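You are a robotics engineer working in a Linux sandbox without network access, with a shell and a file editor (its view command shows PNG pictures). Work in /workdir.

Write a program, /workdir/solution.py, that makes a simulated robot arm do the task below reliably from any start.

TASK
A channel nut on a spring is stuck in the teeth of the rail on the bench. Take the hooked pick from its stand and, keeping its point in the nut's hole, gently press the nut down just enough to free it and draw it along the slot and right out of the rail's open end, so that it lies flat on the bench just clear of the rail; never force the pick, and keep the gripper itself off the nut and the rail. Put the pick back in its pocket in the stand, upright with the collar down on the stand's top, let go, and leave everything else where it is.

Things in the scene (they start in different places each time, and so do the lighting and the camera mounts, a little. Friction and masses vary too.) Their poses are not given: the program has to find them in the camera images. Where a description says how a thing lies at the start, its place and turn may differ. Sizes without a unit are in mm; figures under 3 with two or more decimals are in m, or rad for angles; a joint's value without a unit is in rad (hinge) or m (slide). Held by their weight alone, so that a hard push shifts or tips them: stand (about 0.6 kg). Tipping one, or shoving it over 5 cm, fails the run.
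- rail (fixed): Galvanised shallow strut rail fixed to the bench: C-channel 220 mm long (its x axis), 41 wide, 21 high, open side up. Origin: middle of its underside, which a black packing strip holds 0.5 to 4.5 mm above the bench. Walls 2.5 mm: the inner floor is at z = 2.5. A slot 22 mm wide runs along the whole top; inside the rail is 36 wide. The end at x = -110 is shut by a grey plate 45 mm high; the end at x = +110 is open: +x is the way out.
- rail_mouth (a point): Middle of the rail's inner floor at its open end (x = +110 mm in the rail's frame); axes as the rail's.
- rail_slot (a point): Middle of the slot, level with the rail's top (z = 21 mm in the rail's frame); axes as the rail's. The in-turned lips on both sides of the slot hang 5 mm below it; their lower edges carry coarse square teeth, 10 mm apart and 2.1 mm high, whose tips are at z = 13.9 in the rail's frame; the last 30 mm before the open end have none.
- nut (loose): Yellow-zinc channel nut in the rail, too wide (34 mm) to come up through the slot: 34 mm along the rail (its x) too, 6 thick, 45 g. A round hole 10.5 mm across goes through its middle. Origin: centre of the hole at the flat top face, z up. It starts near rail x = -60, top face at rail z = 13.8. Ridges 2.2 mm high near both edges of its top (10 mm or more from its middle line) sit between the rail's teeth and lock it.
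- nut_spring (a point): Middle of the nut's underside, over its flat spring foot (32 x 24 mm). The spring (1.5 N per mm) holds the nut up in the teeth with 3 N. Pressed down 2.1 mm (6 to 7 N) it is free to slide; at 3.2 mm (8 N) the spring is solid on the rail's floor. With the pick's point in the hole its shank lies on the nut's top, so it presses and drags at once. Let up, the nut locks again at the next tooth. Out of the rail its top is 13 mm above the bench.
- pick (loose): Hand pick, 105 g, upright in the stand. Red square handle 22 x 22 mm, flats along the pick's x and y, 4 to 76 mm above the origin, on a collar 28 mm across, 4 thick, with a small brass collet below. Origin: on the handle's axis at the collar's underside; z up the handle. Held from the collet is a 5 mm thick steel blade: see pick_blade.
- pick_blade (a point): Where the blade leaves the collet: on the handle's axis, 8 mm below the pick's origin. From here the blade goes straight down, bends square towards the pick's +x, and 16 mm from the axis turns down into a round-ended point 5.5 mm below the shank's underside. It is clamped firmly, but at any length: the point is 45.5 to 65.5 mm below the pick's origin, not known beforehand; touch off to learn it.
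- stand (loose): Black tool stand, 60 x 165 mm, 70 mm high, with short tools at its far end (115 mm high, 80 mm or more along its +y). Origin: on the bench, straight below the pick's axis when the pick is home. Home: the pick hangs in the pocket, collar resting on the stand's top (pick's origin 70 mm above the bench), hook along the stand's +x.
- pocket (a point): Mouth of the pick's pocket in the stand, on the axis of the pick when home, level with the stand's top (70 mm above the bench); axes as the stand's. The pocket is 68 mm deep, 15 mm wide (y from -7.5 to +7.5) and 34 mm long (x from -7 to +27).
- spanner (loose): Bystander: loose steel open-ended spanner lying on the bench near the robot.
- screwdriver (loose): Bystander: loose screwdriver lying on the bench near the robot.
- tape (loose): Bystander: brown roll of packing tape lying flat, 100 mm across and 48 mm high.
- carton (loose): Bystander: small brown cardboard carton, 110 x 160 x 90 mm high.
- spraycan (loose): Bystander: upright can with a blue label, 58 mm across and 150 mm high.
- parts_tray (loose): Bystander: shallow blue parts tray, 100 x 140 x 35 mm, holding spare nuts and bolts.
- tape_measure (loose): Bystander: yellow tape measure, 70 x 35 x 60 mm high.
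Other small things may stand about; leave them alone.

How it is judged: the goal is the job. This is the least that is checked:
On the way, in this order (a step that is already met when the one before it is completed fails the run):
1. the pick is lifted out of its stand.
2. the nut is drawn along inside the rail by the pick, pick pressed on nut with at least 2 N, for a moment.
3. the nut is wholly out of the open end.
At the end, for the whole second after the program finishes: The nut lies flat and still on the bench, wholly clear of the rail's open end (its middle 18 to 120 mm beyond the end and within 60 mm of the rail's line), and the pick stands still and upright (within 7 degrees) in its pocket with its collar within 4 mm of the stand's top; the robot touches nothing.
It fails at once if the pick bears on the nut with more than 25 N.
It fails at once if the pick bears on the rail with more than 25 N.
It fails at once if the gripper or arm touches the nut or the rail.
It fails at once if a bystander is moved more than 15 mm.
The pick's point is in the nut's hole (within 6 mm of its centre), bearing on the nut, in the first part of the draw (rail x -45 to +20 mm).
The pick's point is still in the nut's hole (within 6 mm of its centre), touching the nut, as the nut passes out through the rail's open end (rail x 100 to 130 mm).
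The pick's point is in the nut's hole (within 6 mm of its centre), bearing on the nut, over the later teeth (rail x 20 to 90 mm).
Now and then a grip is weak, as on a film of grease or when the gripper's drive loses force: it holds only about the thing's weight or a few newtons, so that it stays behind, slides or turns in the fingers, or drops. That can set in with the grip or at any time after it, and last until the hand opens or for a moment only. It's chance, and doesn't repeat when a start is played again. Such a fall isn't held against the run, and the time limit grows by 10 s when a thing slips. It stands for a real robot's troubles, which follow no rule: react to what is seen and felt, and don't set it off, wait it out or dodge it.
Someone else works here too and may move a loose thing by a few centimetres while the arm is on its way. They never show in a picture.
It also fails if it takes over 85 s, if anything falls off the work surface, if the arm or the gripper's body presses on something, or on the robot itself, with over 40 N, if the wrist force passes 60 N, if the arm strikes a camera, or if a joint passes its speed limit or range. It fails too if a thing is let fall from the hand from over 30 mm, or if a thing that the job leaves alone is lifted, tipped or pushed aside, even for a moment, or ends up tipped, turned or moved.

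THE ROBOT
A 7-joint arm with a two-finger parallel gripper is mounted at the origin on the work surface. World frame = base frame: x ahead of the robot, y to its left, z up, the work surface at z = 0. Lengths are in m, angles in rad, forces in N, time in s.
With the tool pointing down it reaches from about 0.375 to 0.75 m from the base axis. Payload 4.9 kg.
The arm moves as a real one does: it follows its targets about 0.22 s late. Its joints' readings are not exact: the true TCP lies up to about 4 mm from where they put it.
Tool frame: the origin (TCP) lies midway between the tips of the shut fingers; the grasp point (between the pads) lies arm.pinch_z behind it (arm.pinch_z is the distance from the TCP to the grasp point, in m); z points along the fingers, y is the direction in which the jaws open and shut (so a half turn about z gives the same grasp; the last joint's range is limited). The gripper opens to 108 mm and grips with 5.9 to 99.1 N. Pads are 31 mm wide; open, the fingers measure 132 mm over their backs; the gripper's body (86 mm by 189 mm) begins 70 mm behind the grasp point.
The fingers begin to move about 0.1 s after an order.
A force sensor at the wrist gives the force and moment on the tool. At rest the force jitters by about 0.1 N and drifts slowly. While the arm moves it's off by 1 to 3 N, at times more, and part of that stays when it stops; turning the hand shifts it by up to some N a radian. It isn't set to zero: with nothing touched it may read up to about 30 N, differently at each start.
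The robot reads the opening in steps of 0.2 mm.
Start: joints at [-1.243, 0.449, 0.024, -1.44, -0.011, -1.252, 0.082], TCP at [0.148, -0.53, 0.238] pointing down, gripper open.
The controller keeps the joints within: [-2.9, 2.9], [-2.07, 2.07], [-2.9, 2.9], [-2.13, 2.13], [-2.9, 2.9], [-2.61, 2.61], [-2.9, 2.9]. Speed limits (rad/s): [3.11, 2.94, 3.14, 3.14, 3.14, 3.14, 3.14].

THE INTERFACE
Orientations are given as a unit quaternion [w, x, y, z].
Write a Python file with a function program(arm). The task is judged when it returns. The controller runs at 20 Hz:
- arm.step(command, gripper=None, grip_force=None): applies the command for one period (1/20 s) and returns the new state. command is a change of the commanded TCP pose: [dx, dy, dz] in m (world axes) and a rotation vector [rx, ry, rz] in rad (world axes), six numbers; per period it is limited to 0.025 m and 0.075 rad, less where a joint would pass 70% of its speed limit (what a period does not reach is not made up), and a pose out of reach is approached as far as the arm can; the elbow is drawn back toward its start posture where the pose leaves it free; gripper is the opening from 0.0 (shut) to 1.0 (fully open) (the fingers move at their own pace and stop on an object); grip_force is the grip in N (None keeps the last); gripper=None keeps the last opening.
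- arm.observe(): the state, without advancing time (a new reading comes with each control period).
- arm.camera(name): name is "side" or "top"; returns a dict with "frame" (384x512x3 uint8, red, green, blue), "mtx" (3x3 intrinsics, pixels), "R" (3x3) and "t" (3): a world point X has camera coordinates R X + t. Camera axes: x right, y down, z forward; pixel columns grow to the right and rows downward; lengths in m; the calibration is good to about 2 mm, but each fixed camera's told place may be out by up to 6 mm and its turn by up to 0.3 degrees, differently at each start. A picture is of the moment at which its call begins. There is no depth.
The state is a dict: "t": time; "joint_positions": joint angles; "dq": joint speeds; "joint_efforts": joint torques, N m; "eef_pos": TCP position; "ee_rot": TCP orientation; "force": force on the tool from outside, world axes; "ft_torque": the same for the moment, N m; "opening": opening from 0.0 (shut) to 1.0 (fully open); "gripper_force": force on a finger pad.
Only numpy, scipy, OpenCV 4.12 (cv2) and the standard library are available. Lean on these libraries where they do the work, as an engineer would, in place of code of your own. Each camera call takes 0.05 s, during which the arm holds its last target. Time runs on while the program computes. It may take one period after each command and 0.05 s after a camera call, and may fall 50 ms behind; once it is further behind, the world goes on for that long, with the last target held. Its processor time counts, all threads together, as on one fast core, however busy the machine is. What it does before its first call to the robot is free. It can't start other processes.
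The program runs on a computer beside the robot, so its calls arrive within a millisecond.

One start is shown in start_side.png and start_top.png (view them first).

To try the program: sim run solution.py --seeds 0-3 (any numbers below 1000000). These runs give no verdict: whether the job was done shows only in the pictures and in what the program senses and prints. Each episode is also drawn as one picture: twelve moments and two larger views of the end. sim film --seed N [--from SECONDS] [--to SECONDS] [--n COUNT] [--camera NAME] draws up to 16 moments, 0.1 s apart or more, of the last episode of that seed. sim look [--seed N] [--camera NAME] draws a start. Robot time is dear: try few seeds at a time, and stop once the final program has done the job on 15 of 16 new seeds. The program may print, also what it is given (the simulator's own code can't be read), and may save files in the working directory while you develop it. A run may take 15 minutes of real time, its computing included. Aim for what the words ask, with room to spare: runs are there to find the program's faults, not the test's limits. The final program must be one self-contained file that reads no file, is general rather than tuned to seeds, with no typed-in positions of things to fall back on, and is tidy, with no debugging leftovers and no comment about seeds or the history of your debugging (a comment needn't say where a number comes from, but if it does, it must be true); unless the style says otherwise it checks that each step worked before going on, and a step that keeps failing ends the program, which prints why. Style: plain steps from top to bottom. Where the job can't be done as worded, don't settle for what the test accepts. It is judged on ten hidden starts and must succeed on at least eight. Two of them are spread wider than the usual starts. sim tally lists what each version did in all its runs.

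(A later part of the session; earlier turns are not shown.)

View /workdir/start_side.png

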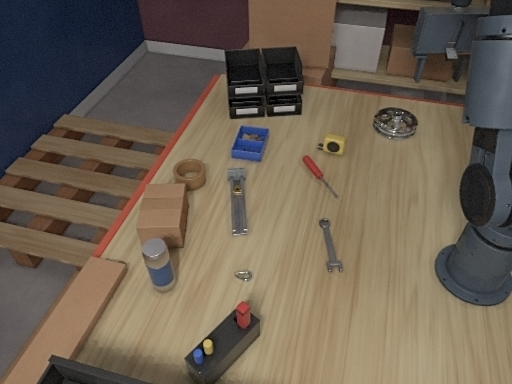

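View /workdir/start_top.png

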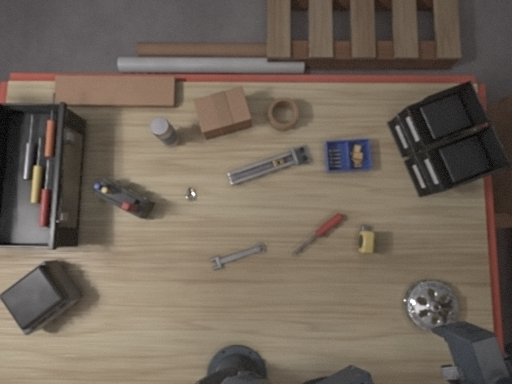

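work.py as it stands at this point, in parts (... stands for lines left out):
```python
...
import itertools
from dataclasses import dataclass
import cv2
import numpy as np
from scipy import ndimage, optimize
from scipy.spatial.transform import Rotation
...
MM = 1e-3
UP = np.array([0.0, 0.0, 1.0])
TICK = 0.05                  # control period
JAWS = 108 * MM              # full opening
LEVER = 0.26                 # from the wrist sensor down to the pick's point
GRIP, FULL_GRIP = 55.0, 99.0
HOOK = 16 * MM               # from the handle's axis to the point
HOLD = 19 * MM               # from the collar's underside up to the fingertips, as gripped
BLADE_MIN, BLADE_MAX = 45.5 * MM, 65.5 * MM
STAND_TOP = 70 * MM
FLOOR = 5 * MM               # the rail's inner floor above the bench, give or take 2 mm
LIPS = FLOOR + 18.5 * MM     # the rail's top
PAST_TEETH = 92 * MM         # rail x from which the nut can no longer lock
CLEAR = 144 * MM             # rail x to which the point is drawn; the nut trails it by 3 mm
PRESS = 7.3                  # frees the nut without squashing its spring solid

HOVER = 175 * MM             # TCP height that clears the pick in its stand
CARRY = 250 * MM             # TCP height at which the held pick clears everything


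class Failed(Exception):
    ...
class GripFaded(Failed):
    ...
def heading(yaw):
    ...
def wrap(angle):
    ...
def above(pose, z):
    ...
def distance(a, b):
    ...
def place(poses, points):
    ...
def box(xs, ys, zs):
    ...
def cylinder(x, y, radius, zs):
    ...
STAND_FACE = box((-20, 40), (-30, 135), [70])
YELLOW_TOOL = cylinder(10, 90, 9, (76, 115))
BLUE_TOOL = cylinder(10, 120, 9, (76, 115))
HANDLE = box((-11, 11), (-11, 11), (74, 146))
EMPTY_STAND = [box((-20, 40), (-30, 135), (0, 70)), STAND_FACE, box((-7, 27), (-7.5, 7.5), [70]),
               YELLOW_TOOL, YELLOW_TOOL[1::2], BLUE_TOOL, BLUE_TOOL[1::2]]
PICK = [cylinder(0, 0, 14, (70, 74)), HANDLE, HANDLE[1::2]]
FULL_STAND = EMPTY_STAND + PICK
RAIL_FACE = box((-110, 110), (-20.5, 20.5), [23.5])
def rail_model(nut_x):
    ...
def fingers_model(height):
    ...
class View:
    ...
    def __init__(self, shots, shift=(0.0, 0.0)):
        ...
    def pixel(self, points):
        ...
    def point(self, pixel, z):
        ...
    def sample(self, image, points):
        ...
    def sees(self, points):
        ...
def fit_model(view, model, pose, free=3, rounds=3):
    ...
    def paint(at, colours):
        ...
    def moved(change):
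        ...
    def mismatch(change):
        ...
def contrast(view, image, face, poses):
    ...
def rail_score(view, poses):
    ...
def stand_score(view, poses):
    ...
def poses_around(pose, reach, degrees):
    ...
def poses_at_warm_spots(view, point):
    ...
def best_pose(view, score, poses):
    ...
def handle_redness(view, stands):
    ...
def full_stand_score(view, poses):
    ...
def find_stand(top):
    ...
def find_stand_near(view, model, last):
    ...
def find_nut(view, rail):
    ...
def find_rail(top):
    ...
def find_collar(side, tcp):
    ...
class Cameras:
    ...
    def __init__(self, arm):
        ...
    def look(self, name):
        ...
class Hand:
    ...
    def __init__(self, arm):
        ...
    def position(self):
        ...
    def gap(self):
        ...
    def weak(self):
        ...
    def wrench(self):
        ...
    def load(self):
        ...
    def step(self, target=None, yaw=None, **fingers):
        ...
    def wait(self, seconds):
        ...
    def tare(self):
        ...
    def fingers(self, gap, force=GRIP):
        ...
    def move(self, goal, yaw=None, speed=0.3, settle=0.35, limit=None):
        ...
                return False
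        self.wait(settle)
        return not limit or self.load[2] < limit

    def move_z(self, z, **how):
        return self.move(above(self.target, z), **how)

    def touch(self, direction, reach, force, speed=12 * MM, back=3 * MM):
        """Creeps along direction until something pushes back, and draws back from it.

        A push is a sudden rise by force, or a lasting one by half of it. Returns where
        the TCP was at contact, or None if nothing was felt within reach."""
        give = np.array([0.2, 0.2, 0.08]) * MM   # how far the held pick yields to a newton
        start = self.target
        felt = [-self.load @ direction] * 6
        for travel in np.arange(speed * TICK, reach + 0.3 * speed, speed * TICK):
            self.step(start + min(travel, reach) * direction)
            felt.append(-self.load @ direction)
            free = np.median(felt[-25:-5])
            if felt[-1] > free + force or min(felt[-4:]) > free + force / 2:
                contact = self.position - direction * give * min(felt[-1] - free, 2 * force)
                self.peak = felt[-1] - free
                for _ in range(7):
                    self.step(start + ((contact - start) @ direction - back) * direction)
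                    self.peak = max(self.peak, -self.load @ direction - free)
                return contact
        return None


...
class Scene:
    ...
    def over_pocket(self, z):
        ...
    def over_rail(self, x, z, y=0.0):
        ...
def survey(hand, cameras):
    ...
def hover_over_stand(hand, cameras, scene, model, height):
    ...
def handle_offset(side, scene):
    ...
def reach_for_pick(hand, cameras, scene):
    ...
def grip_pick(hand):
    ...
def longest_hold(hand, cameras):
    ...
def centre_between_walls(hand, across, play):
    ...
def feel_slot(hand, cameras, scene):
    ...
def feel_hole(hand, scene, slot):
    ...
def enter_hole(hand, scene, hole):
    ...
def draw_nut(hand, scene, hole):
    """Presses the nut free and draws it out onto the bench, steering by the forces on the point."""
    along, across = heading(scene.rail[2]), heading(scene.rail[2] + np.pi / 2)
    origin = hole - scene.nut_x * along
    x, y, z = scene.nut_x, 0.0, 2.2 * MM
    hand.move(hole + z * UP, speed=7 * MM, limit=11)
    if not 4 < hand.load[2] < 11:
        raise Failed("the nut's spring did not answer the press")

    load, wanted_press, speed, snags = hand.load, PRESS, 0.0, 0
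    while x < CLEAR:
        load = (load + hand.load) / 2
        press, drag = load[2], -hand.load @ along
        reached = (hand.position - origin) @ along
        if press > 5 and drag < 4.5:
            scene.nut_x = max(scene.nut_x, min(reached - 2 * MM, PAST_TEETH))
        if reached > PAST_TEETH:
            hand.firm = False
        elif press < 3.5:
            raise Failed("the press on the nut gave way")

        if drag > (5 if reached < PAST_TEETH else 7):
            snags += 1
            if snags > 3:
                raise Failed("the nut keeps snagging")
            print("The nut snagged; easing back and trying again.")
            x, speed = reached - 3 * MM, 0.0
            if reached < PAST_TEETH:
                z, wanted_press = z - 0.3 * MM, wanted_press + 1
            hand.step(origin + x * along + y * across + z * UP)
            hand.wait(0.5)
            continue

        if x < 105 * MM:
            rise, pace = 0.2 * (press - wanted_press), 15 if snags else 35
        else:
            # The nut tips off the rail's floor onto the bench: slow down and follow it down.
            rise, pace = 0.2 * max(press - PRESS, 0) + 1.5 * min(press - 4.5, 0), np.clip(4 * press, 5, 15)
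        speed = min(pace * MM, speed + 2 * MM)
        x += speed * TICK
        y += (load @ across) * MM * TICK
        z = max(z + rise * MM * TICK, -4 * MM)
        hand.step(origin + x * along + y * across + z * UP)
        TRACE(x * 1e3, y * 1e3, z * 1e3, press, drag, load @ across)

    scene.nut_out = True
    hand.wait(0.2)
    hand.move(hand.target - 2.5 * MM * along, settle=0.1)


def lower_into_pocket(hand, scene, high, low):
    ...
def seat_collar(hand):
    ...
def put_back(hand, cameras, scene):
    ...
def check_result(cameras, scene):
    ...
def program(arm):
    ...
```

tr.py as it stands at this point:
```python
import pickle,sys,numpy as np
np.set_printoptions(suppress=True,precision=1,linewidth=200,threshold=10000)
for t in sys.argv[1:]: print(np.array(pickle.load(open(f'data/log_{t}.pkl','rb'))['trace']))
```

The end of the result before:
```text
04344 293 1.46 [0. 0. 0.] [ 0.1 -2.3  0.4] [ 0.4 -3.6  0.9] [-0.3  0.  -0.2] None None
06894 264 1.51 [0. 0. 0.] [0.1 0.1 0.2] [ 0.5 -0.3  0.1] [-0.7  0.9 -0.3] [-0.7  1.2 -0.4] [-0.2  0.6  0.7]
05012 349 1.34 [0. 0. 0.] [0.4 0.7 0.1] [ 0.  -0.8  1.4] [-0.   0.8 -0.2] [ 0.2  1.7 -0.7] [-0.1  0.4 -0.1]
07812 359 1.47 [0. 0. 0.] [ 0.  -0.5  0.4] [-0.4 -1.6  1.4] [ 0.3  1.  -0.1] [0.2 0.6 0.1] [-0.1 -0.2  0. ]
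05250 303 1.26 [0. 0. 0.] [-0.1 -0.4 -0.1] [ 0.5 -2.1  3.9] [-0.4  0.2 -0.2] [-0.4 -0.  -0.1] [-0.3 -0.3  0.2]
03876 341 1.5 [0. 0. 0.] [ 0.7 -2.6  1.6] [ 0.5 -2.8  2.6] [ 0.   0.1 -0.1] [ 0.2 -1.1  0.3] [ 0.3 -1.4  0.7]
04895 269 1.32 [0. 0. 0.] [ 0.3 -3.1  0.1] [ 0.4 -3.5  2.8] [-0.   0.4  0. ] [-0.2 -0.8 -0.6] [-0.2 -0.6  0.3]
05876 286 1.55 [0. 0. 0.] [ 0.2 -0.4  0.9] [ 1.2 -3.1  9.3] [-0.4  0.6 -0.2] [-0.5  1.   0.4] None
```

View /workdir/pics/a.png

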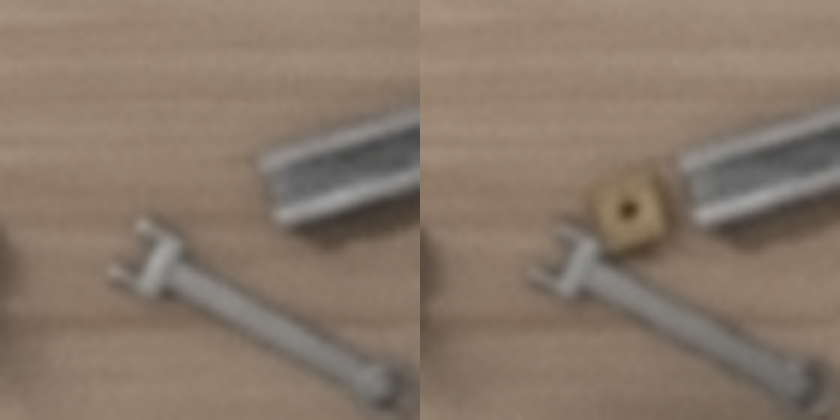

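```bash
cd /workdir; sed -i 's/^CLEAR = 144/CLEAR = 143/' work.py
mk(){ cat work.py wrap.py > $1; cat >> $1; }
fade(){ cat <<E
_F=dict(on=0,t=0)
def FAULT(st,k):
    if _F['on']==0 and _L['trace'] and _L['trace'][-1][1]>$1: _F.update(on=1,t=st['t'])
    if _F['on']==1:
        if k.get('gripper',0)>0 or ($2 and k): _F['on']=2
        else: return dict(gripper=0.,grip_force=5.9)
    return k
E
}
fade 60 0 | mk fa.py; fade 84 1 | mk fb.py
mk fc.py <<'E'
_sv=survey
def survey(h,c):
    s=_sv(h,c); s.rail[:2]+=(.013*heading(s.rail[2]+np.pi/2))[:2]; return s
_lp=lower_into_pocket
def lower_into_pocket(h,s,hi,lo):
    old=s.stand.copy(); s.stand[:2]+=(.0095*heading(s.stand[2]+np.pi/2))[:2]; h.move(s.over_pocket(h.target[2]))
    try: _lp(h,s,hi,lo)
    finally: s.stand=old
E
sim run fa.py --seeds 19; sim run fb.py --seeds 20; sim run fc.py --seeds 21
```

```text
seed 19: ran (81.98 s, 0.68 s of it while the program computed)
  peaks (forces smoothed over 0.04 s; joint_speed as a share of its limit): {'wrist_N': 9.51, 'joint_speed': 0.27}
  printed:
    19.1 floor 78.85 peak 8.85 hold 27.0
    21.6 off 0.4
    24.2 hole vs vision -4.09
    Trying again at 32 s: the grip lost its force.
    31.6 at [504.35 -86.98  81.5 ] nut_x 49.32
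    42.5 seat 0.89 11.27
    53.4 floor 78.91 peak 10.38 hold 27.0
    55.9 off -0.19
    59.5 hole vs vision 3.84
    78.8 seat 1.16 12.54
    80.6 home [ 2.7  -2.94  0.  ]
    Done: the nut is out of the rail and the pick is back in its stand.
    log 06946
seed 19 drawn, picture: /workdir/pics/film_29_19.png
1 run
seed 20: ran (61.77 s, 0.57 s of it while the program computed)
  peaks (forces smoothed over 0.04 s; joint_speed as a share of its limit): {'wrist_N': 11.95, 'joint_speed': 0.34}
  printed:
    18.3 floor 79.66 peak 14.54 hold 27.0
    20.8 off 0.03
    23.1 hole vs vision -1.12
    Trying again at 31 s: the grip lost its force.
    31.3 at [446.73  96.67  82.44] nut_x 75.06
    37.9 floor 79.55 peak 10.05 hold 27.0
    40.4 off 0.16
    58.6 seat 1.03 13.45
    60.4 home [ 2.66 -2.31  0.  ]
    Done: the nut is out of the rail and the pick is back in its stand.
    log 08042
seed 20 drawn, picture: /workdir/pics/film_30_20.png
1 run
seed 21: ran (69.53 s, 0.78 s of it while the program computed)
  peaks (forces smoothed over 0.04 s; joint_speed as a share of its limit): {'wrist_N': 11.06, 'joint_speed': 0.38}
  printed:
    17.4 floor 97.62 peak 10.46 hold 27.0
    26.6 floor 79.1 peak 9.86 hold 27.0
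    28.7 off -5.13
    31.0 hole vs vision -0.43
    The stand does not show where it was; stepping aside to look from above.
    55.0 rim 147.29 14.25
    56.4 rim 147.29 12.92
    60.9 seat 8.66 4.5
    66.3 seat 1.16 8.25
    68.1 home [ 4.26 -2.69  0.  ]
    Done: the nut is out of the rail and the pick is back in its stand.
    log 06214
seed 21 drawn, picture: /workdir/pics/film_31_21.png
1 run
```

```bash
cd /workdir; sed -i 's/min(reached - 2 \* MM, PAST_TEETH)/min(reached, PAST_TEETH)/' work.py; grep -vE '^\s*(DBG|TRACE)\(' work.py > solution.py; cat solution.py
OMP_NUM_THREADS=1 python3 - <<'E'
import pickle
from work import *
P=pickle.load(open('data/log_06214.pkl','rb'))['pics'];st=find_stand(View([P[0][2]]))
for n,s,c in P[::2]:
    if s['t']<7 or 44<s['t']<54:
        q=find_stand_near(View([c]),FULL_STAND if s['t']<7 else EMPTY_STAND,st);print(n,round(s['t'],1),None if q is None else (q*[1e3,1e3,57.3]).round(1))
E
```

```text
"""Draws a spring nut out of a strut rail with a hooked pick, then puts the pick back.

The cameras find the stand and the rail to a few millimetres. The rest is done by touch:
the pick's point feels for the rail's floor, the two lips and the nut's front edge.
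"""
import itertools
from dataclasses import dataclass

import cv2
import numpy as np
from scipy import ndimage, optimize
from scipy.spatial.transform import Rotation

cv2.setNumThreads(1)

MM = 1e-3
UP = np.array([0.0, 0.0, 1.0])

TICK = 0.05                  # control period
JAWS = 108 * MM              # full opening
LEVER = 0.26                 # from the wrist sensor down to the pick's point
GRIP, FULL_GRIP = 55.0, 99.0

HOOK = 16 * MM               # from the handle's axis to the point
HOLD = 19 * MM               # from the collar's underside up to the fingertips, as gripped
BLADE_MIN, BLADE_MAX = 45.5 * MM, 65.5 * MM
STAND_TOP = 70 * MM
FLOOR = 5 * MM               # the rail's inner floor above the bench, give or take 2 mm
LIPS = FLOOR + 18.5 * MM     # the rail's top
PAST_TEETH = 92 * MM         # rail x from which the nut can no longer lock
CLEAR = 143 * MM             # rail x to which the point is drawn; the nut trails it by 3 mm
PRESS = 7.3                  # frees the nut without squashing its spring solid

HOVER = 175 * MM             # TCP height that clears the pick in its stand
CARRY = 250 * MM             # TCP height at which the held pick clears everything


class Failed(Exception):
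    """A step did not work; the message says why."""


class GripFaded(Failed):
    """The force on the finger pads fell away."""


# ---------------------------------------------------------------- shapes

def heading(yaw):
    return np.array([np.cos(yaw), np.sin(yaw), 0.0])


def wrap(angle):
    return (angle + np.pi) % (2 * np.pi) - np.pi


def above(pose, z):
    return np.array([pose[0], pose[1], z])


def distance(a, b):
    """Distance between two points or poses, seen from above."""
    return np.hypot(a[0] - b[0], a[1] - b[1])


def place(poses, points):
    """World coordinates of a thing's own points, for one pose (x, y, yaw) or for many."""
    x, y, yaw = np.asarray(poses).T[..., None] if np.ndim(poses) == 2 else poses
    px, py, pz = np.asarray(points).T
    c, s = np.cos(yaw), np.sin(yaw)
    return np.stack([x + c * px - s * py, y + s * px + c * py, pz + 0 * x], -1)


def box(xs, ys, zs):
    """Corners of a box whose extents are given in mm."""
    return np.array(list(itertools.product(xs, ys, zs))) * MM


def cylinder(x, y, radius, zs):
    """Rim points of an upright cylinder whose sizes are given in mm."""
    turns = np.linspace(0, 2 * np.pi, 16, endpoint=False)
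    return np.array([[x + radius * np.cos(a), y + radius * np.sin(a), z] for a in turns for z in zs]) * MM


# A model is a list of convex, evenly coloured parts, painted in order. Heights are above the bench.
STAND_FACE = box((-20, 40), (-30, 135), [70])
YELLOW_TOOL = cylinder(10, 90, 9, (76, 115))
BLUE_TOOL = cylinder(10, 120, 9, (76, 115))
HANDLE = box((-11, 11), (-11, 11), (74, 146))
EMPTY_STAND = [box((-20, 40), (-30, 135), (0, 70)), STAND_FACE, box((-7, 27), (-7.5, 7.5), [70]),
               YELLOW_TOOL, YELLOW_TOOL[1::2], BLUE_TOOL, BLUE_TOOL[1::2]]
PICK = [cylinder(0, 0, 14, (70, 74)), HANDLE, HANDLE[1::2]]
FULL_STAND = EMPTY_STAND + PICK

RAIL_FACE = box((-110, 110), (-20.5, 20.5), [23.5])


def rail_model(nut_x):
    x = nut_x / MM
    return [box((-110, 110), (-20.5, 20.5), (2.5, 23.5)), box((-110, 110), (-18, 18), (5, 23.5)),
            box((x - 17, x + 17), (-13, 13), (12, 16.3)), cylinder(x, 0, 5.25, [16.3]),
            box((-110, 110), (-20.5, -11), [23.5]), box((-110, 110), (11, 20.5), [23.5])]


def fingers_model(height):
    """The open fingers, with the jaws along x and the TCP at the given height."""
    z = height / MM
    finger = np.vstack([box((54, 62), (-15.5, 15.5), [z]), box((54, 66), (-15.5, 15.5), (z + 35, z + 70))])
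    return [finger, finger * [-1, 1, 1]]


# ---------------------------------------------------------------- seeing

class View:
    """Averaged frames of one camera. shift corrects the camera's told place."""

    def __init__(self, shots, shift=(0.0, 0.0)):
        self.K, self.R, t = (np.array(shots[0][k], float) for k in ("mtx", "R", "t"))
        self.eye = -self.R.T @ t + [*shift, 0.0]
        self.rgb = sum(s["frame"].astype(np.float32) for s in shots) / len(shots)
        r, g, b = cv2.split(cv2.GaussianBlur(self.rgb, (0, 0), 0.6))
        self.red = (r - np.maximum(g, b) - abs(g - b)) / (r + 20)
        # Wood and yellow zinc are warm, steel and black plastic are not, in light or in shade.
        self.warm = (r + g - 2 * b) / (r + g + b + 20)

    def pixel(self, points):
        p = (points - self.eye) @ (self.K @ self.R).T
        return p[..., :2] / p[..., 2:]

    def point(self, pixel, z):
        ray = self.R.T @ np.linalg.solve(self.K, [*pixel, 1.0])
        return self.eye + ray * (z - self.eye[2]) / ray[2]

    def sample(self, image, points):
        """The image's values at world points; NaN outside the picture."""
        uv = self.pixel(points)
        return ndimage.map_coordinates(image, [uv[..., 1], uv[..., 0]], order=1, cval=np.nan)

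    def sees(self, points):
        return np.isfinite(self.sample(self.warm, points)).all()


def fit_model(view, model, pose, free=3, rounds=3):
    """Refines the first `free` numbers of pose until a painting of the model matches the picture."""
    fine = 4
    unit = np.array([MM, MM, 0.01])
    luma_chroma = np.float32([[0.3, 0.59, 0.11], [1.4, -1.18, -0.22], [-0.45, -0.885, 1.335]])
    pose = np.array(pose, float)
    uv = view.pixel(place(pose, np.vstack(model)))
    corner = np.maximum(uv.min(0) - 8, 0).astype(int)
    right, bottom = np.maximum(uv.max(0) + 9, 0).astype(int)
    seen = view.rgb[corner[1]:bottom, corner[0]:right]
    rows, cols = seen.shape[:2]
    if min(rows, cols) < 12:
        raise Failed("what I wanted to look at is outside the picture")

    def paint(at, colours):
        canvas = np.zeros((rows * fine, cols * fine, 4), np.uint8)
        for part, colour in zip(model, colours):
            points = ((view.pixel(place(at, part)) - corner + 0.5) * fine - 0.5) * 16
            cv2.fillConvexPoly(canvas, cv2.convexHull(points.astype(np.int32)), (*colour, 255), shift=4)
        return canvas

    def moved(change):
        return pose + np.pad(change, (0, 3 - free)) * unit

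    def mismatch(change):
        layer = cv2.resize(paint(moved(change), colours), (cols, rows), interpolation=cv2.INTER_AREA)
        layer = cv2.GaussianBlur(layer.astype(np.float32), (0, 0), 0.8)
        error = layer[..., :3] + (1 - layer[..., 3:] / 255) * backdrop - seen
        return (cv2.GaussianBlur(error, (0, 0), 0.7)[near] @ luma_chroma.T * weight).ravel().astype(float)

    for _ in range(rounds):
        labels = paint(pose, [(k + 1, 0, 0) for k in range(len(model))])[fine // 2::fine, fine // 2::fine, 0]
        colours = [np.median(seen[labels == k + 1], 0).tolist() if (labels == k + 1).any() else (0, 0, 0)
                   for k in range(len(model))]
        clear = (~ndimage.binary_dilation(labels > 0, iterations=2)).astype(np.float32) + 1e-5
        backdrop = cv2.GaussianBlur(seen * clear[..., None], (0, 0), 2) / cv2.GaussianBlur(clear, (0, 0), 2)[..., None]
        near = ndimage.binary_dilation(labels > 0, iterations=4)
        weight = 1 / (cv2.GaussianBlur(seen.max(2), (0, 0), 2)[near][:, None] + 20)
        fit = optimize.least_squares(
            mismatch, np.zeros(free), loss="soft_l1", f_scale=0.1, max_nfev=4,
            jac=lambda c: np.transpose([mismatch(c + d / 2) - mismatch(c - d / 2) for d in np.eye(free)]))
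        pose = moved(fit.x)
    return pose


def contrast(view, image, face, poses):
    """For each pose, how much higher the image is just outside a rectangular top face than just inside."""
    corners = face[[0, 2, 3, 1]]
    outside, inside = [], []
    for a, b in zip(corners, np.roll(corners, -1, 0)):
        length = np.linalg.norm(b - a)
        edge = np.linspace(a, b, int(length / (20 * MM)) + 2)[1:-1]
        out = np.cross(b - a, UP) / length * 6 * MM
        outside += list(edge + out)
        inside += list(edge - out)
    rise = view.sample(image, place(poses, outside)) - view.sample(image, place(poses, inside))
    return np.nansum(rise, -1) / np.maximum(np.isfinite(rise).sum(-1), len(inside) / 2)


def rail_score(view, poses):
    """About 1 for a long grey face on the wood."""
    return 14 * contrast(view, view.warm.clip(0.03, 0.2), RAIL_FACE, poses)


def stand_score(view, poses):
    """About 1 or more for a black face on the wood that carries a yellow and a blue tool."""
    wood = 6 * view.warm.clip(0.03, 0.2) + 0.5 * np.log(view.rgb[..., 1] + 20)
    tools = [YELLOW_TOOL[1::2].mean(0) - 8 * MM * UP, BLUE_TOOL[1::2].mean(0) - 8 * MM * UP]
    yellow, blue = np.nan_to_num(view.sample(view.warm, place(poses, tools)) - 0.1).T
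    return contrast(view, wood, STAND_FACE, poses) + yellow.clip(0, 0.25) - blue.clip(-0.25, 0)


def poses_around(pose, reach, degrees):
    shifts = np.arange(-reach, reach + MM, 5 * MM)
    turns = np.radians(np.arange(-degrees, degrees + 1, 3))
    return pose + np.stack(np.meshgrid(shifts, shifts, turns), -1).reshape(-1, 3)


def poses_at_warm_spots(view, point):
    """All poses that put the given point of a thing on a small warm spot within the arm's reach."""
    spots = cv2.morphologyEx(view.warm.clip(0, 0.4), cv2.MORPH_TOPHAT, np.ones((13, 13), np.uint8))
    spots = cv2.GaussianBlur(spots, (0, 0), 2)
    rows, cols = np.nonzero((spots > 0.05) & (spots == cv2.dilate(spots, np.ones((9, 9), np.uint8))))
    yaws = np.radians(np.arange(-180, 180, 2))
    offsets = place(np.outer(yaws, UP), [point])[:, 0]
    poses = [np.column_stack([(spot - offsets)[:, :2], yaws])
             for spot in (view.point(pixel, point[2]) for pixel in zip(cols, rows))
             if 0.3 < np.hypot(spot[0], spot[1]) < 0.9]
    if not poses:
        raise Failed("I cannot make anything out on the bench")
    return np.vstack(poses)


def best_pose(view, score, poses):
    return poses[score(view, poses).argmax()]


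def handle_redness(view, stands):
    """Over 0.25 where the pick's handle stands above the pocket."""
    return np.nan_to_num(view.sample(view.red, place(stands, [[0, 0, 0.11], [0, 0, 0.135]]))).mean(-1)


def full_stand_score(view, poses):
    return stand_score(view, poses) + 2 * handle_redness(view, poses).clip(0, 0.4)


def find_stand(top):
    """The pose of the stand with the pick in it."""
    stand = best_pose(top, full_stand_score, poses_at_warm_spots(top, YELLOW_TOOL.mean(0)))
    stand = fit_model(top, FULL_STAND, best_pose(top, full_stand_score, poses_around(stand, 10 * MM, 6)))
    if full_stand_score(top, stand) < 0.9:
        raise Failed("I cannot see the stand with the pick in it")
    return stand


def find_stand_near(view, model, last):
    """The stand's pose within a few centimetres of where it last was, or None if it does not show."""
    score = full_stand_score if model is FULL_STAND else stand_score
    stand = best_pose(view, score, poses_around(last, 60 * MM, 21))
    return fit_model(view, model, stand, rounds=5) if score(view, stand) > 0.5 else None


def find_nut(view, rail):
    """The rail x of the nut, the only warm thing in the slot, or None if the slot is empty."""
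    xs = np.arange(-100, 101) * MM
    warmth = view.sample(view.warm, place(rail, [[x, 0, 16 * MM] for x in xs]))
    warmth = ndimage.uniform_filter1d(np.nan_to_num(warmth), 31)
    return xs[warmth.argmax()] if warmth.max() > max(np.median(warmth), 0) + 0.09 else None


def find_rail(top):
    """The rail's pose and the nut's rail x: a long grey face with a warm spot near its shut end."""
    rail = best_pose(top, rail_score, poses_at_warm_spots(top, np.array([-60, 0, 16]) * MM))
    rail = best_pose(top, rail_score, poses_around(rail, 5 * MM, 3))
    if rail_score(top, rail) < 0.6:
        raise Failed("I cannot see the rail")
    for _ in range(2):
        nut_x = find_nut(top, rail)
        if nut_x is None:
            raise Failed("I cannot see the nut in the rail")
        rail = fit_model(top, rail_model(nut_x), rail, rounds=2)
    return rail, nut_x


def find_collar(side, tcp):
    """How far the held pick's collar shows below the TCP, to a few millimetres; 0 if it is hidden."""
    toward = above(side.eye - tcp, 0) / distance(side.eye, tcp)
    depths = np.arange(80) * MM
    face = tcp + 12 * MM * toward + np.outer(np.arange(-12, 13, 2) * MM, np.cross(UP, toward))
    red = np.nan_to_num(side.sample(side.red, face - depths[:, None, None] * UP)).max(1) > 0.15
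    runs, _ = ndimage.label(red)
    return depths[runs == runs[:35].max()].max() if red[:35].any() else 0.0


class Cameras:
    """Both cameras, with the shifts that bring what they see into line with the arm's readings."""

    def __init__(self, arm):
        self.arm = arm
        self.shift = {"top": np.zeros(2), "side": np.zeros(2)}

    def look(self, name):
        return View([self.arm.camera(name) for _ in range(2)], self.shift[name])


# ---------------------------------------------------------------- moving and feeling

class Hand:
    """The gripper, always pointing down. yaw is the heading of the jaws, and so of the held pick's hook."""

    def __init__(self, arm):
        self.arm = arm
        self.state = arm.observe()
        self.target = self.position
        self.turn = Rotation.from_quat(np.roll(self.state["ee_rot"], -1))
        jaws = self.turn.apply([0, 1, 0])
        self.yaw = np.arctan2(jaws[1], jaws[0])
        self.zero = self.wrench
        self.peak = 0.0          # largest force of the last touch
        self.holding = False     # the pick is between the fingers
        self.firm = False        # the present step needs a firm grip

    @property
    def position(self):
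        return np.array(self.state["eef_pos"])

    @property
    def gap(self):
        return self.state["opening"] * JAWS

    @property
    def weak(self):
        return self.state["gripper_force"] < 0.7 * GRIP

    @property
    def wrench(self):
        return np.array([self.state["force"], self.state["ft_torque"]])

    @property
    def load(self):
        """Force on the pick's point. The sideways part comes from the moment, which is less noisy."""
        force, moment = self.wrench - self.zero
        upward = force[2] * UP
        return np.cross(UP, moment - np.cross(HOOK * heading(self.yaw), upward)) / LEVER + upward

    def step(self, target=None, yaw=None, **fingers):
        """One control period. Raises if the pick is lost, or, after halting and squeezing harder, if the grip fades."""
        change = np.zeros(3) if target is None else target - self.target
        change = change / max(1.0, np.linalg.norm(change) / (24 * MM))
        self.yaw = self.yaw if yaw is None else yaw
        turn = Rotation.from_euler("xz", [np.pi, self.yaw + np.pi / 2])
< truncated lines 353-426 >
...the frame of the arm's own readings."""
    stand: np.ndarray
    rail: np.ndarray
    nut_x: float
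    blade: float = BLADE_MAX     # the point lies at most this far below the collar
    nut_out: bool = False

    def over_pocket(self, z):
        """The pocket has more room towards the hook, so the pick is kept a little to that side."""
        return place(self.stand, [1.5 * MM, 0, z])

    def over_rail(self, x, z, y=0.0):
        """TCP position that puts the point over rail x, with the handle towards the open end."""
        return place(self.rail, [x + HOOK, y, z])


def survey(hand, cameras):
    """Finds the stand, the rail and the nut, and lines the cameras up with the arm by looking at the fingers."""
    top, side = cameras.look("top"), cameras.look("side")
    stand = find_stand(top)
    rail, nut_x = find_rail(top)
    side_rail = fit_model(side, rail_model(nut_x), best_pose(side, rail_score, poses_around(rail, 15 * MM, 0)))
    side_stand = find_stand_near(side, FULL_STAND, stand)
    if side_stand is not None and distance(side_stand, stand) < 20 * MM:
        top_to_side = (side_stand - stand)[:2]
    else:
        top_to_side = (side_rail - rail)[:2]

    sight = np.arctan2(stand[1] - side.eye[1], stand[0] - side.eye[0])
    spot = above(stand, HOVER)
    if not side.sees(np.array([spot - 50 * MM * heading(sight)])):
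        spot += 80 * MM * heading(sight)
    hand.move(spot + 30 * MM * UP, sight + np.pi / 2, settle=0)
    hand.move(spot, settle=0.5)
    fingers = np.array([*hand.position[:2], hand.yaw])
    seen = fit_model(cameras.look("side"), fingers_model(hand.position[2]), fingers, free=2, rounds=6)
    if distance(seen, fingers) > 20 * MM:
        raise Failed("I cannot see the fingers where they should be")

    shift = (fingers - seen)[:2]
    cameras.shift = {"side": shift, "top": shift + top_to_side}
    stand[:2] += cameras.shift["top"]
    rail[:2] += cameras.shift["top"]
    side_rail[:2] += cameras.shift["side"]
    return Scene(stand, (rail + side_rail) / 2, nut_x)


def hover_over_stand(hand, cameras, scene, model, height):
    """Goes to above the pocket and makes sure that the stand is still there; follows it if it was moved."""
    for _ in range(3):
        hand.move(scene.over_pocket(height), scene.stand[2])
        seen = find_stand_near(cameras.look("side"), model, scene.stand)
        if seen is not None and distance(seen, scene.stand) < 5 * MM:
            return

        print("The stand does not show where it was; stepping aside to look from above.")
        hand.move_z(CARRY, settle=0)
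        hand.move(Rotation.from_rotvec(-0.55 * UP).apply(hand.target), hand.yaw - 0.55, settle=0.2)
        from_top, from_side = (find_stand_near(cameras.look(name), model, scene.stand) for name in ("top", "side"))
        if from_top is None and from_side is None:
            raise Failed("I cannot see the stand any more")
        both = from_top is not None and from_side is not None and distance(from_top, from_side) < 8 * MM
        if both:
            seen = (from_top + from_side) / 2
        else:
            seen = from_side if from_top is None else from_top
        moved = distance(seen, scene.stand) > 3 * MM
        if moved:
            scene.stand = seen
        hand.move(scene.over_pocket(CARRY), scene.stand[2], settle=0)
        if not (moved and both):
            hand.move_z(height)
            return
    raise Failed("the stand does not keep still")


def handle_offset(side, scene):
    """Where the handle shows, in the stand's frame, or None if the pick is not in the stand."""
    poses = poses_around(scene.stand, 5 * MM, 0)
    if handle_redness(side, poses).max() < 0.2:
        return None
    handle = fit_model(side, PICK, scene.stand, free=2, rounds=4)
    return place([0, 0, -scene.stand[2]], above(handle - scene.stand, 0))


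def reach_for_pick(hand, cameras, scene):
    """Lowers the open fingers around the handle, with the jaws along the hook so that drawing loads a pad squarely."""
    hand.fingers(60 * MM)
    hand.move_z(max(hand.target[2], HOVER), settle=0)
    hover_over_stand(hand, cameras, scene, FULL_STAND, HOVER)
    grasp = scene.over_pocket(STAND_TOP + HOLD)
    side = cameras.look("side")
    if side.sees(place(scene.stand, HANDLE)):
        offset = handle_offset(side, scene)
        if offset is None:
            raise Failed("the pick is not in its stand, and I cannot take it up from anywhere else")
        if offset[0] > 5 * MM:
            grasp = place(scene.stand, [offset[0], 0, grasp[2]])
    hand.tare()
    if not hand.move(grasp, speed=0.07, limit=6):
        raise Failed("the fingers met something on the way down to the pick")


def grip_pick(hand):
    hand.fingers(0, 15)
    hand.wait(0.45)
    hand.fingers(0)
    hand.wait(0.2)
    if abs(hand.gap - 22 * MM) > 2 * MM:
        raise Failed("the fingers did not close flat on the handle")
    hand.holding = True


def longest_hold(hand, cameras):
    """An upper bound on how far the collar is below the TCP; the pick may have slid down."""
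    return max(HOLD, find_collar(cameras.look("side"), hand.position)) + 8 * MM


def centre_between_walls(hand, across, play):
    """Touches the walls on both sides of the blade. Returns the TCP position midway, or None."""
    start = hand.target
    first = hand.touch(across, play, 0.8, back=0.6 * play)
    if first is None:
        # If the pick gave way in the fingers, the opposite wall turns it back.
        hand.touch(-across, 1.5 * play, 0.8, speed=20 * MM)
    else:
        second = hand.touch(-across, 0.6 * play, 0.8, back=play / 2)
        if second is not None and abs((first - second) @ across - play) < 3 * MM:
            return (first + second) / 2
    hand.move(start, settle=0.2)
    return None


def feel_slot(hand, cameras, scene):
    """Touches off in the rail beside the nut. Returns a TCP position that puts the point on the floor's middle line."""
    hand.firm = True
    x = scene.nut_x + (38 * MM if scene.nut_x < 45 * MM else -55 * MM)
    height = CARRY if distance(hand.target, scene.over_rail(x, 0)) > 70 * MM else HOVER
    hand.move_z(height, speed=0.1, settle=0)
    hand.move(scene.over_rail(x, height), scene.rail[2] + np.pi, settle=0)
    hand.move_z(HOVER, settle=0.25)
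    hold = longest_hold(hand, cameras)
    high = LIPS + scene.blade + hold
    for y in (0, -9 * MM, 9 * MM):
        hand.move(scene.over_rail(x, high, y))
        hand.tare()
        floor = hand.touch(-UP, high - FLOOR - BLADE_MIN, 2.5, speed=10 * MM, back=4.5 * MM)
        if floor is None or hand.peak < 4.5 or floor[2] < FLOOR + BLADE_MIN + HOLD - 8 * MM:
            raise Failed("the pick slid up in the fingers at the touch-off")
        maybe_on_lip = floor[2] > LIPS + BLADE_MIN + HOLD - 7 * MM
        middle = centre_between_walls(hand, heading(scene.rail[2] + np.pi / 2), 17 * MM)
        if middle is not None:
            scene.blade = min(BLADE_MAX, floor[2] - FLOOR - HOLD + 3 * MM)
            return above(middle, floor[2])
        if not maybe_on_lip:
            break
        hand.move_z(high, settle=0.1)
    raise Failed("I did not feel the lips of the slot")


def feel_hole(hand, scene, slot):
    """Touches the nut's front edge. Returns the TCP position that would put the point on the floor under the hole."""
    along = heading(scene.rail[2])
    expected = scene.over_rail(scene.nut_x, slot[2])
    hole = slot + ((expected - slot) @ along) * along
    if scene.nut_x > 75 * MM:
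        # No tooth holds the nut against a touch here; it lies where the pick left it.
        return hole
    if (hole - slot) @ along > 0:
        hand.move_z(slot[2] + 16 * MM, settle=0.1)
        hand.move(hole + 32 * MM * along + 16 * MM * UP, settle=0.2)
        hand.move_z(slot[2] + 4.5 * MM, speed=20 * MM)
    hand.wait(0.15)
    edge = hand.touch(-along, 35 * MM, 0.8)
    if edge is None:
        raise Failed("I did not feel the nut")
    hole = slot + ((edge - slot) @ along - 19.5 * MM) * along
    scene.rail[:2] += (hole - expected)[:2]
    return hole


def enter_hole(hand, scene, hole):
    """Lowers the point below the nut's top; only in the hole does that take no force. Returns the hole as found."""
    hand.move_z(hole[2] + 15 * MM, settle=0.1)
    for dx, dy in ((0, 0), (-4, 0), (4, 0), (0, -4), (0, 4)):
        spot = hole + place([0, 0, scene.rail[2]], [dx * MM, dy * MM, 0])
        hand.move(spot + 14 * MM * UP)
        hand.tare()
        if hand.move(spot + 7 * MM * UP, speed=10 * MM, settle=0.25, limit=2.5):
            return spot
        hand.move_z(hole[2] + 14 * MM, settle=0.1)
    raise Failed("the point did not go into the nut's hole")


def draw_nut(hand, scene, hole):
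    """Presses the nut free and draws it out onto the bench, steering by the forces on the point."""
    along, across = heading(scene.rail[2]), heading(scene.rail[2] + np.pi / 2)
    origin = hole - scene.nut_x * along
    x, y, z = scene.nut_x, 0.0, 2.2 * MM
    hand.move(hole + z * UP, speed=7 * MM, limit=11)
    if not 4 < hand.load[2] < 11:
        raise Failed("the nut's spring did not answer the press")

    load, wanted_press, speed, snags = hand.load, PRESS, 0.0, 0
    while x < CLEAR:
        load = (load + hand.load) / 2
        press, drag = load[2], -hand.load @ along
        reached = (hand.position - origin) @ along
        if press > 5 and drag < 4.5:
            scene.nut_x = max(scene.nut_x, min(reached, PAST_TEETH))
        if reached > PAST_TEETH:
            hand.firm = False
        elif press < 3.5:
            raise Failed("the press on the nut gave way")

        if drag > (5 if reached < PAST_TEETH else 7):
            snags += 1
            if snags > 3:
                raise Failed("the nut keeps snagging")
            print("The nut snagged; easing back and trying again.")
            x, speed = reached - 3 * MM, 0.0
            if reached < PAST_TEETH:
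                z, wanted_press = z - 0.3 * MM, wanted_press + 1
            hand.step(origin + x * along + y * across + z * UP)
            hand.wait(0.5)
            continue

        if x < 105 * MM:
            rise, pace = 0.2 * (press - wanted_press), 15 if snags else 35
        else:
            # The nut tips off the rail's floor onto the bench: slow down and follow it down.
            rise, pace = 0.2 * max(press - PRESS, 0) + 1.5 * min(press - 4.5, 0), np.clip(4 * press, 5, 15)
        speed = min(pace * MM, speed + 2 * MM)
        x += speed * TICK
        y += (load @ across) * MM * TICK
        z = max(z + rise * MM * TICK, -4 * MM)
        hand.step(origin + x * along + y * across + z * UP)

    scene.nut_out = True
    hand.wait(0.2)
    hand.move(hand.target - 2.5 * MM * along, settle=0.1)


def lower_into_pocket(hand, scene, high, low):
    """Feeds the blade in, from TCP height high to low, trying a little aside if it lands on the rim."""
    for dx, dy in ((0, 0), (0, 6), (0, -6), (5, 0), (0, 12), (0, -12), (-5, 0)):
        if dx or dy:
            hand.move(scene.over_pocket(hand.target[2]) + place([0, 0, scene.stand[2]], [dx * MM, dy * MM, 0]))
        elif hand.target[2] > high:
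            hand.move_z(high)
        if hand.touch(-UP, hand.target[2] - low, 2.5, speed=20 * MM, back=4 * MM) is None:
            return
    raise Failed("the blade does not find the pocket")


def seat_collar(hand):
    """Lowers the collar onto the stand. Returns how much higher than as gripped it came to rest."""
    hand.touch(-UP, hand.target[2] - STAND_TOP - 8 * MM, 2.5, speed=7 * MM, back=0.3 * MM)
    return hand.target[2] - STAND_TOP - HOLD


def put_back(hand, cameras, scene):
    """Brings the pick home from wherever it is, and lets go."""
    hand.firm = False
    if distance(hand.target, scene.stand) > 12 * MM or hand.target[2] > HOVER + 20 * MM:
        hand.move_z(CARRY, speed=0.11, settle=0)
        hand.move(scene.over_pocket(CARRY), scene.stand[2], settle=0)
        hover_over_stand(hand, cameras, scene, EMPTY_STAND, CARRY - 40 * MM)
    else:
        hand.wait(0.3)

    if hand.position[2] - find_collar(cameras.look("side"), hand.position) > STAND_TOP + 4 * MM:
        collar_down = STAND_TOP + longest_hold(hand, cameras)
        lower_into_pocket(hand, scene, collar_down + scene.blade, collar_down + 5 * MM)
        if 5.5 * MM < seat_collar(hand) < 13 * MM and not hand.weak:
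            # That is about the collet's length too high: it may be standing on the rim.
            hand.move(hand.target + 10 * MM * UP + 2 * MM * heading(scene.stand[2]))
            centre_between_walls(hand, heading(scene.stand[2] + np.pi / 2), 10 * MM)
            seat_collar(hand)

    hand.holding = False
    hand.fingers(60 * MM)
    hand.wait(0.5)
    if hand.gap < 40 * MM:
        raise Failed("the fingers do not open")


def check_result(cameras, scene):
    """Looks whether the slot is empty and the handle stands over the pocket."""
    nut_x = find_nut(cameras.look("top"), scene.rail)
    if nut_x is not None and nut_x < PAST_TEETH:
        scene.nut_x, scene.nut_out = nut_x, False
        raise Failed("the nut is still in the rail")
    side = cameras.look("side")
    if side.sees(place(scene.stand, HANDLE)):
        offset = handle_offset(side, scene)
        if offset is None or distance(offset, (2 * MM, 0)) > 10 * MM:
            raise Failed("the pick does not stand properly in its pocket")


def program(arm):
    hand, cameras = Hand(arm), Cameras(arm)
    try:
        scene = survey(hand, cameras)
    except Failed as why:
        print(f"Stopped: {why}.")
        return

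    grip_in_doubt = False
    for tries_left in reversed(range(5)):
        try:
            if not hand.holding:
                reach_for_pick(hand, cameras, scene)
                grip_pick(hand)
            elif grip_in_doubt and not scene.nut_out:
                put_back(hand, cameras, scene)
                hand.move_z(STAND_TOP + HOLD, speed=0.05, settle=0.1)
                grip_pick(hand)

            if not scene.nut_out:
                slot = feel_slot(hand, cameras, scene)
                hole = feel_hole(hand, scene, slot)
                hole = enter_hole(hand, scene, hole)
                draw_nut(hand, scene, hole)

            put_back(hand, cameras, scene)
            hand.move_z(HOVER + 10 * MM)
            check_result(cameras, scene)
            print("Done: the nut is out of the rail and the pick is back in its stand.")
            return
        except Failed as why:
            print(f"{'Trying again' if tries_left else 'Stopped'} at {hand.state['t']:.0f} s: {why}.")
            grip_in_doubt = hand.weak or not isinstance(why, GripFaded)
top 0.1 [611.4 202.9   3.8]
side 0.1 [599.8 198.3   4.2]
side 5.1 [599.7 198.6   4.2]
side 6.1 [599.8 198.7   4.3]
side 6.3 [599.8 198.4   4.2]
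side 47.3 [603.6 211.8   4.1]
top 49.5 [615.6 215.3   3.7]
side 49.7 [603.2 211.5   3.8]
side 52.0 [603.2 211.8   3.9]
side 52.2 [603.5 211.4   3.9]
side 52.3 [603.4 211.5   3.9]
```

```bash
cd /workdir; python3 - <<'E'
s=open('work.py').read()
def R(a,b):
    global s
    assert s.count(a)==1,(a,s.count(a)); s=s.replace(a,b)
R('''    def touch(self''','''    def catch_up(self):
        """With the arm at rest, makes up any motion that the controller dropped at the edge of its reach."""
        if np.linalg.norm(self.position - self.target) > 3 * MM:
            self.wait(0.3)
            goal, self.target = self.target, self.position
            self.move(goal)

    def touch(self''')
R('''        if seen is not None and distance(seen, scene.stand) < 5 * MM:''','''        hand.catch_up()
        if seen is not None and distance(seen, scene.stand) < 5 * MM:''')
R('''    high = LIPS + scene.blade + hold
''','''    hand.catch_up()
    high = LIPS + scene.blade + hold
''')
R('''def find_rail(top)''','''def nut_shows_on_bench(view, rail):
    """Whether the nut's dark hole, with yellow zinc around it, shows just beyond the rail's open end."""
    spots = poses_around(above(place(rail, [CLEAR, 0, 0]), 0), 10 * MM, 0)
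    centres, rings = place(spots, [[0, 0, 13 * MM]])[:, 0], place(spots, cylinder(0, 0, 11, [13]))
    light = view.rgb[..., 0]
    dark = view.sample(light, centres) < 0.9 * np.percentile(view.sample(light, rings), 25, axis=1)
    return (dark & (np.median(view.sample(view.warm, rings), 1) > 0.15)).any()


def find_rail(top)''')
R('''    """Looks whether the slot is empty and the handle stands over the pocket."""
    nut_x = find_nut(cameras.look("top"), scene.rail)
    if nut_x is not None and nut_x < PAST_TEETH:
        scene.nut_x, scene.nut_out = nut_x, False
        raise Failed("the nut is still in the rail")
    side = cameras.look("side")
''','''    """Looks whether the nut has gone from the slot to the bench and the handle stands over the pocket."""
    top, side = cameras.look("top"), cameras.look("side")
    if not any(nut_shows_on_bench(view, scene.rail) for view in (top, side)):
        nut_x = find_nut(top, scene.rail)
        if nut_x is not None:
            scene.nut_x, scene.nut_out = nut_x, False
            raise Failed("the nut is still in the rail")
        print("The slot is empty, but I cannot make out the nut on the bench.")
''')
R('''    return np.array([pose[0], pose[1], z])''','''    """The x and y of a point or pose, with z as the third number."""
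    return np.array([pose[0], pose[1], z])''')
open('work.py','w').write(s)
E
grep -vE '^\s*(DBG|TRACE)\(' work.py > solution.py
OMP_NUM_THREADS=1 python3 - <<'E'
import pickle,glob
from solution import *
for t in '04344 06894 05012 07812 05250 03876 04895 05876 06946 08042 06214'.split():
    P=pickle.load(open(f'data/log_{t}.pkl','rb'))['pics'];v0=View([P[0][2]]);r,_=find_rail(v0);v=View([[c for n,s,c in P if n=='top'][-1]])
    print(t,nut_shows_on_bench(v0,r),nut_shows_on_bench(View([P[2][2]]),r),nut_shows_on_bench(v,r),find_nut(v,r))
E
sim run solution.py --seeds 100-107
```

```text
04344 False False True None
06894 False False True None
05012 False False True None
07812 False False True None
05250 False False True None
03876 False False True None
04895 False False True None
05876 False False True None
06946 False False True None
08042 False False True None
06214 False True True None
seed 100: ran (49.97 s, 0.32 s of it while the program computed)
  peaks (forces smoothed over 0.04 s; joint_speed as a share of its limit): {'wrist_N': 10.55, 'joint_speed': 0.33}
  printed:
    Done: the nut is out of the rail and the pick is back in its stand.
seed 101: ran (49.17 s, 0.22 s of it while the program computed)
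  peaks (forces smoothed over 0.04 s; joint_speed as a share of its limit): {'wrist_N': 10.23, 'joint_speed': 0.3}
  printed:
    Done: the nut is out of the rail and the pick is back in its stand.
seed 102: ran (49.76 s, 0.26 s of it while the program computed)
  peaks (forces smoothed over 0.04 s; joint_speed as a share of its limit): {'wrist_N': 9.75, 'joint_speed': 0.31}
  printed:
    Done: the nut is out of the rail and the pick is back in its stand.
seed 103: ran (49.24 s, 0.34 s of it while the program computed)
  peaks (forces smoothed over 0.04 s; joint_speed as a share of its limit): {'wrist_N': 11.55, 'joint_speed': 0.24}
  printed:
    Done: the nut is out of the rail and the pick is back in its stand.
seed 104: ran (49.28 s, 0.42 s of it while the program computed)
  peaks (forces smoothed over 0.04 s; joint_speed as a share of its limit): {'wrist_N': 8.69, 'joint_speed': 0.32}
  printed:
    Done: the nut is out of the rail and the pick is back in its stand.
seed 105: ran (51.58 s, 0.23 s of it while the program computed)
  peaks (forces smoothed over 0.04 s; joint_speed as a share of its limit): {'wrist_N': 14.81, 'joint_speed': 0.31}
  printed:
    Trying again at 8 s: the grip lost its force.
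    Done: the nut is out of the rail and the pick is back in its stand.
seed 106: ran (49.45 s, 0.3 s of it while the program computed)
  peaks (forces smoothed over 0.04 s; joint_speed as a share of its limit): {'wrist_N': 10.92, 'joint_speed': 0.34}
  printed:
    Done: the nut is out of the rail and the pick is back in its stand.
seed 107: ran (49.18 s, 0.28 s of it while the program computed)
  peaks (forces smoothed over 0.04 s; joint_speed as a share of its limit): {'wrist_N': 9.23, 'joint_speed': 0.34}
  printed:
    Done: the nut is out of the rail and the pick is back in its stand.
seed 100 drawn, picture: /workdir/pics/film_39_100.png
seed 101 drawn, picture: /workdir/pics/film_39_101.png
seed 102 drawn, picture: /workdir/pics/film_39_102.png
seed 103 drawn, picture: /workdir/pics/film_39_103.png
seed 104 drawn, picture: /workdir/pics/film_39_104.png
seed 105 drawn, picture: /workdir/pics/film_39_105.png
seed 106 drawn, picture: /workdir/pics/film_39_106.png
seed 107 drawn, picture: /workdir/pics/film_39_107.png
8 run
```

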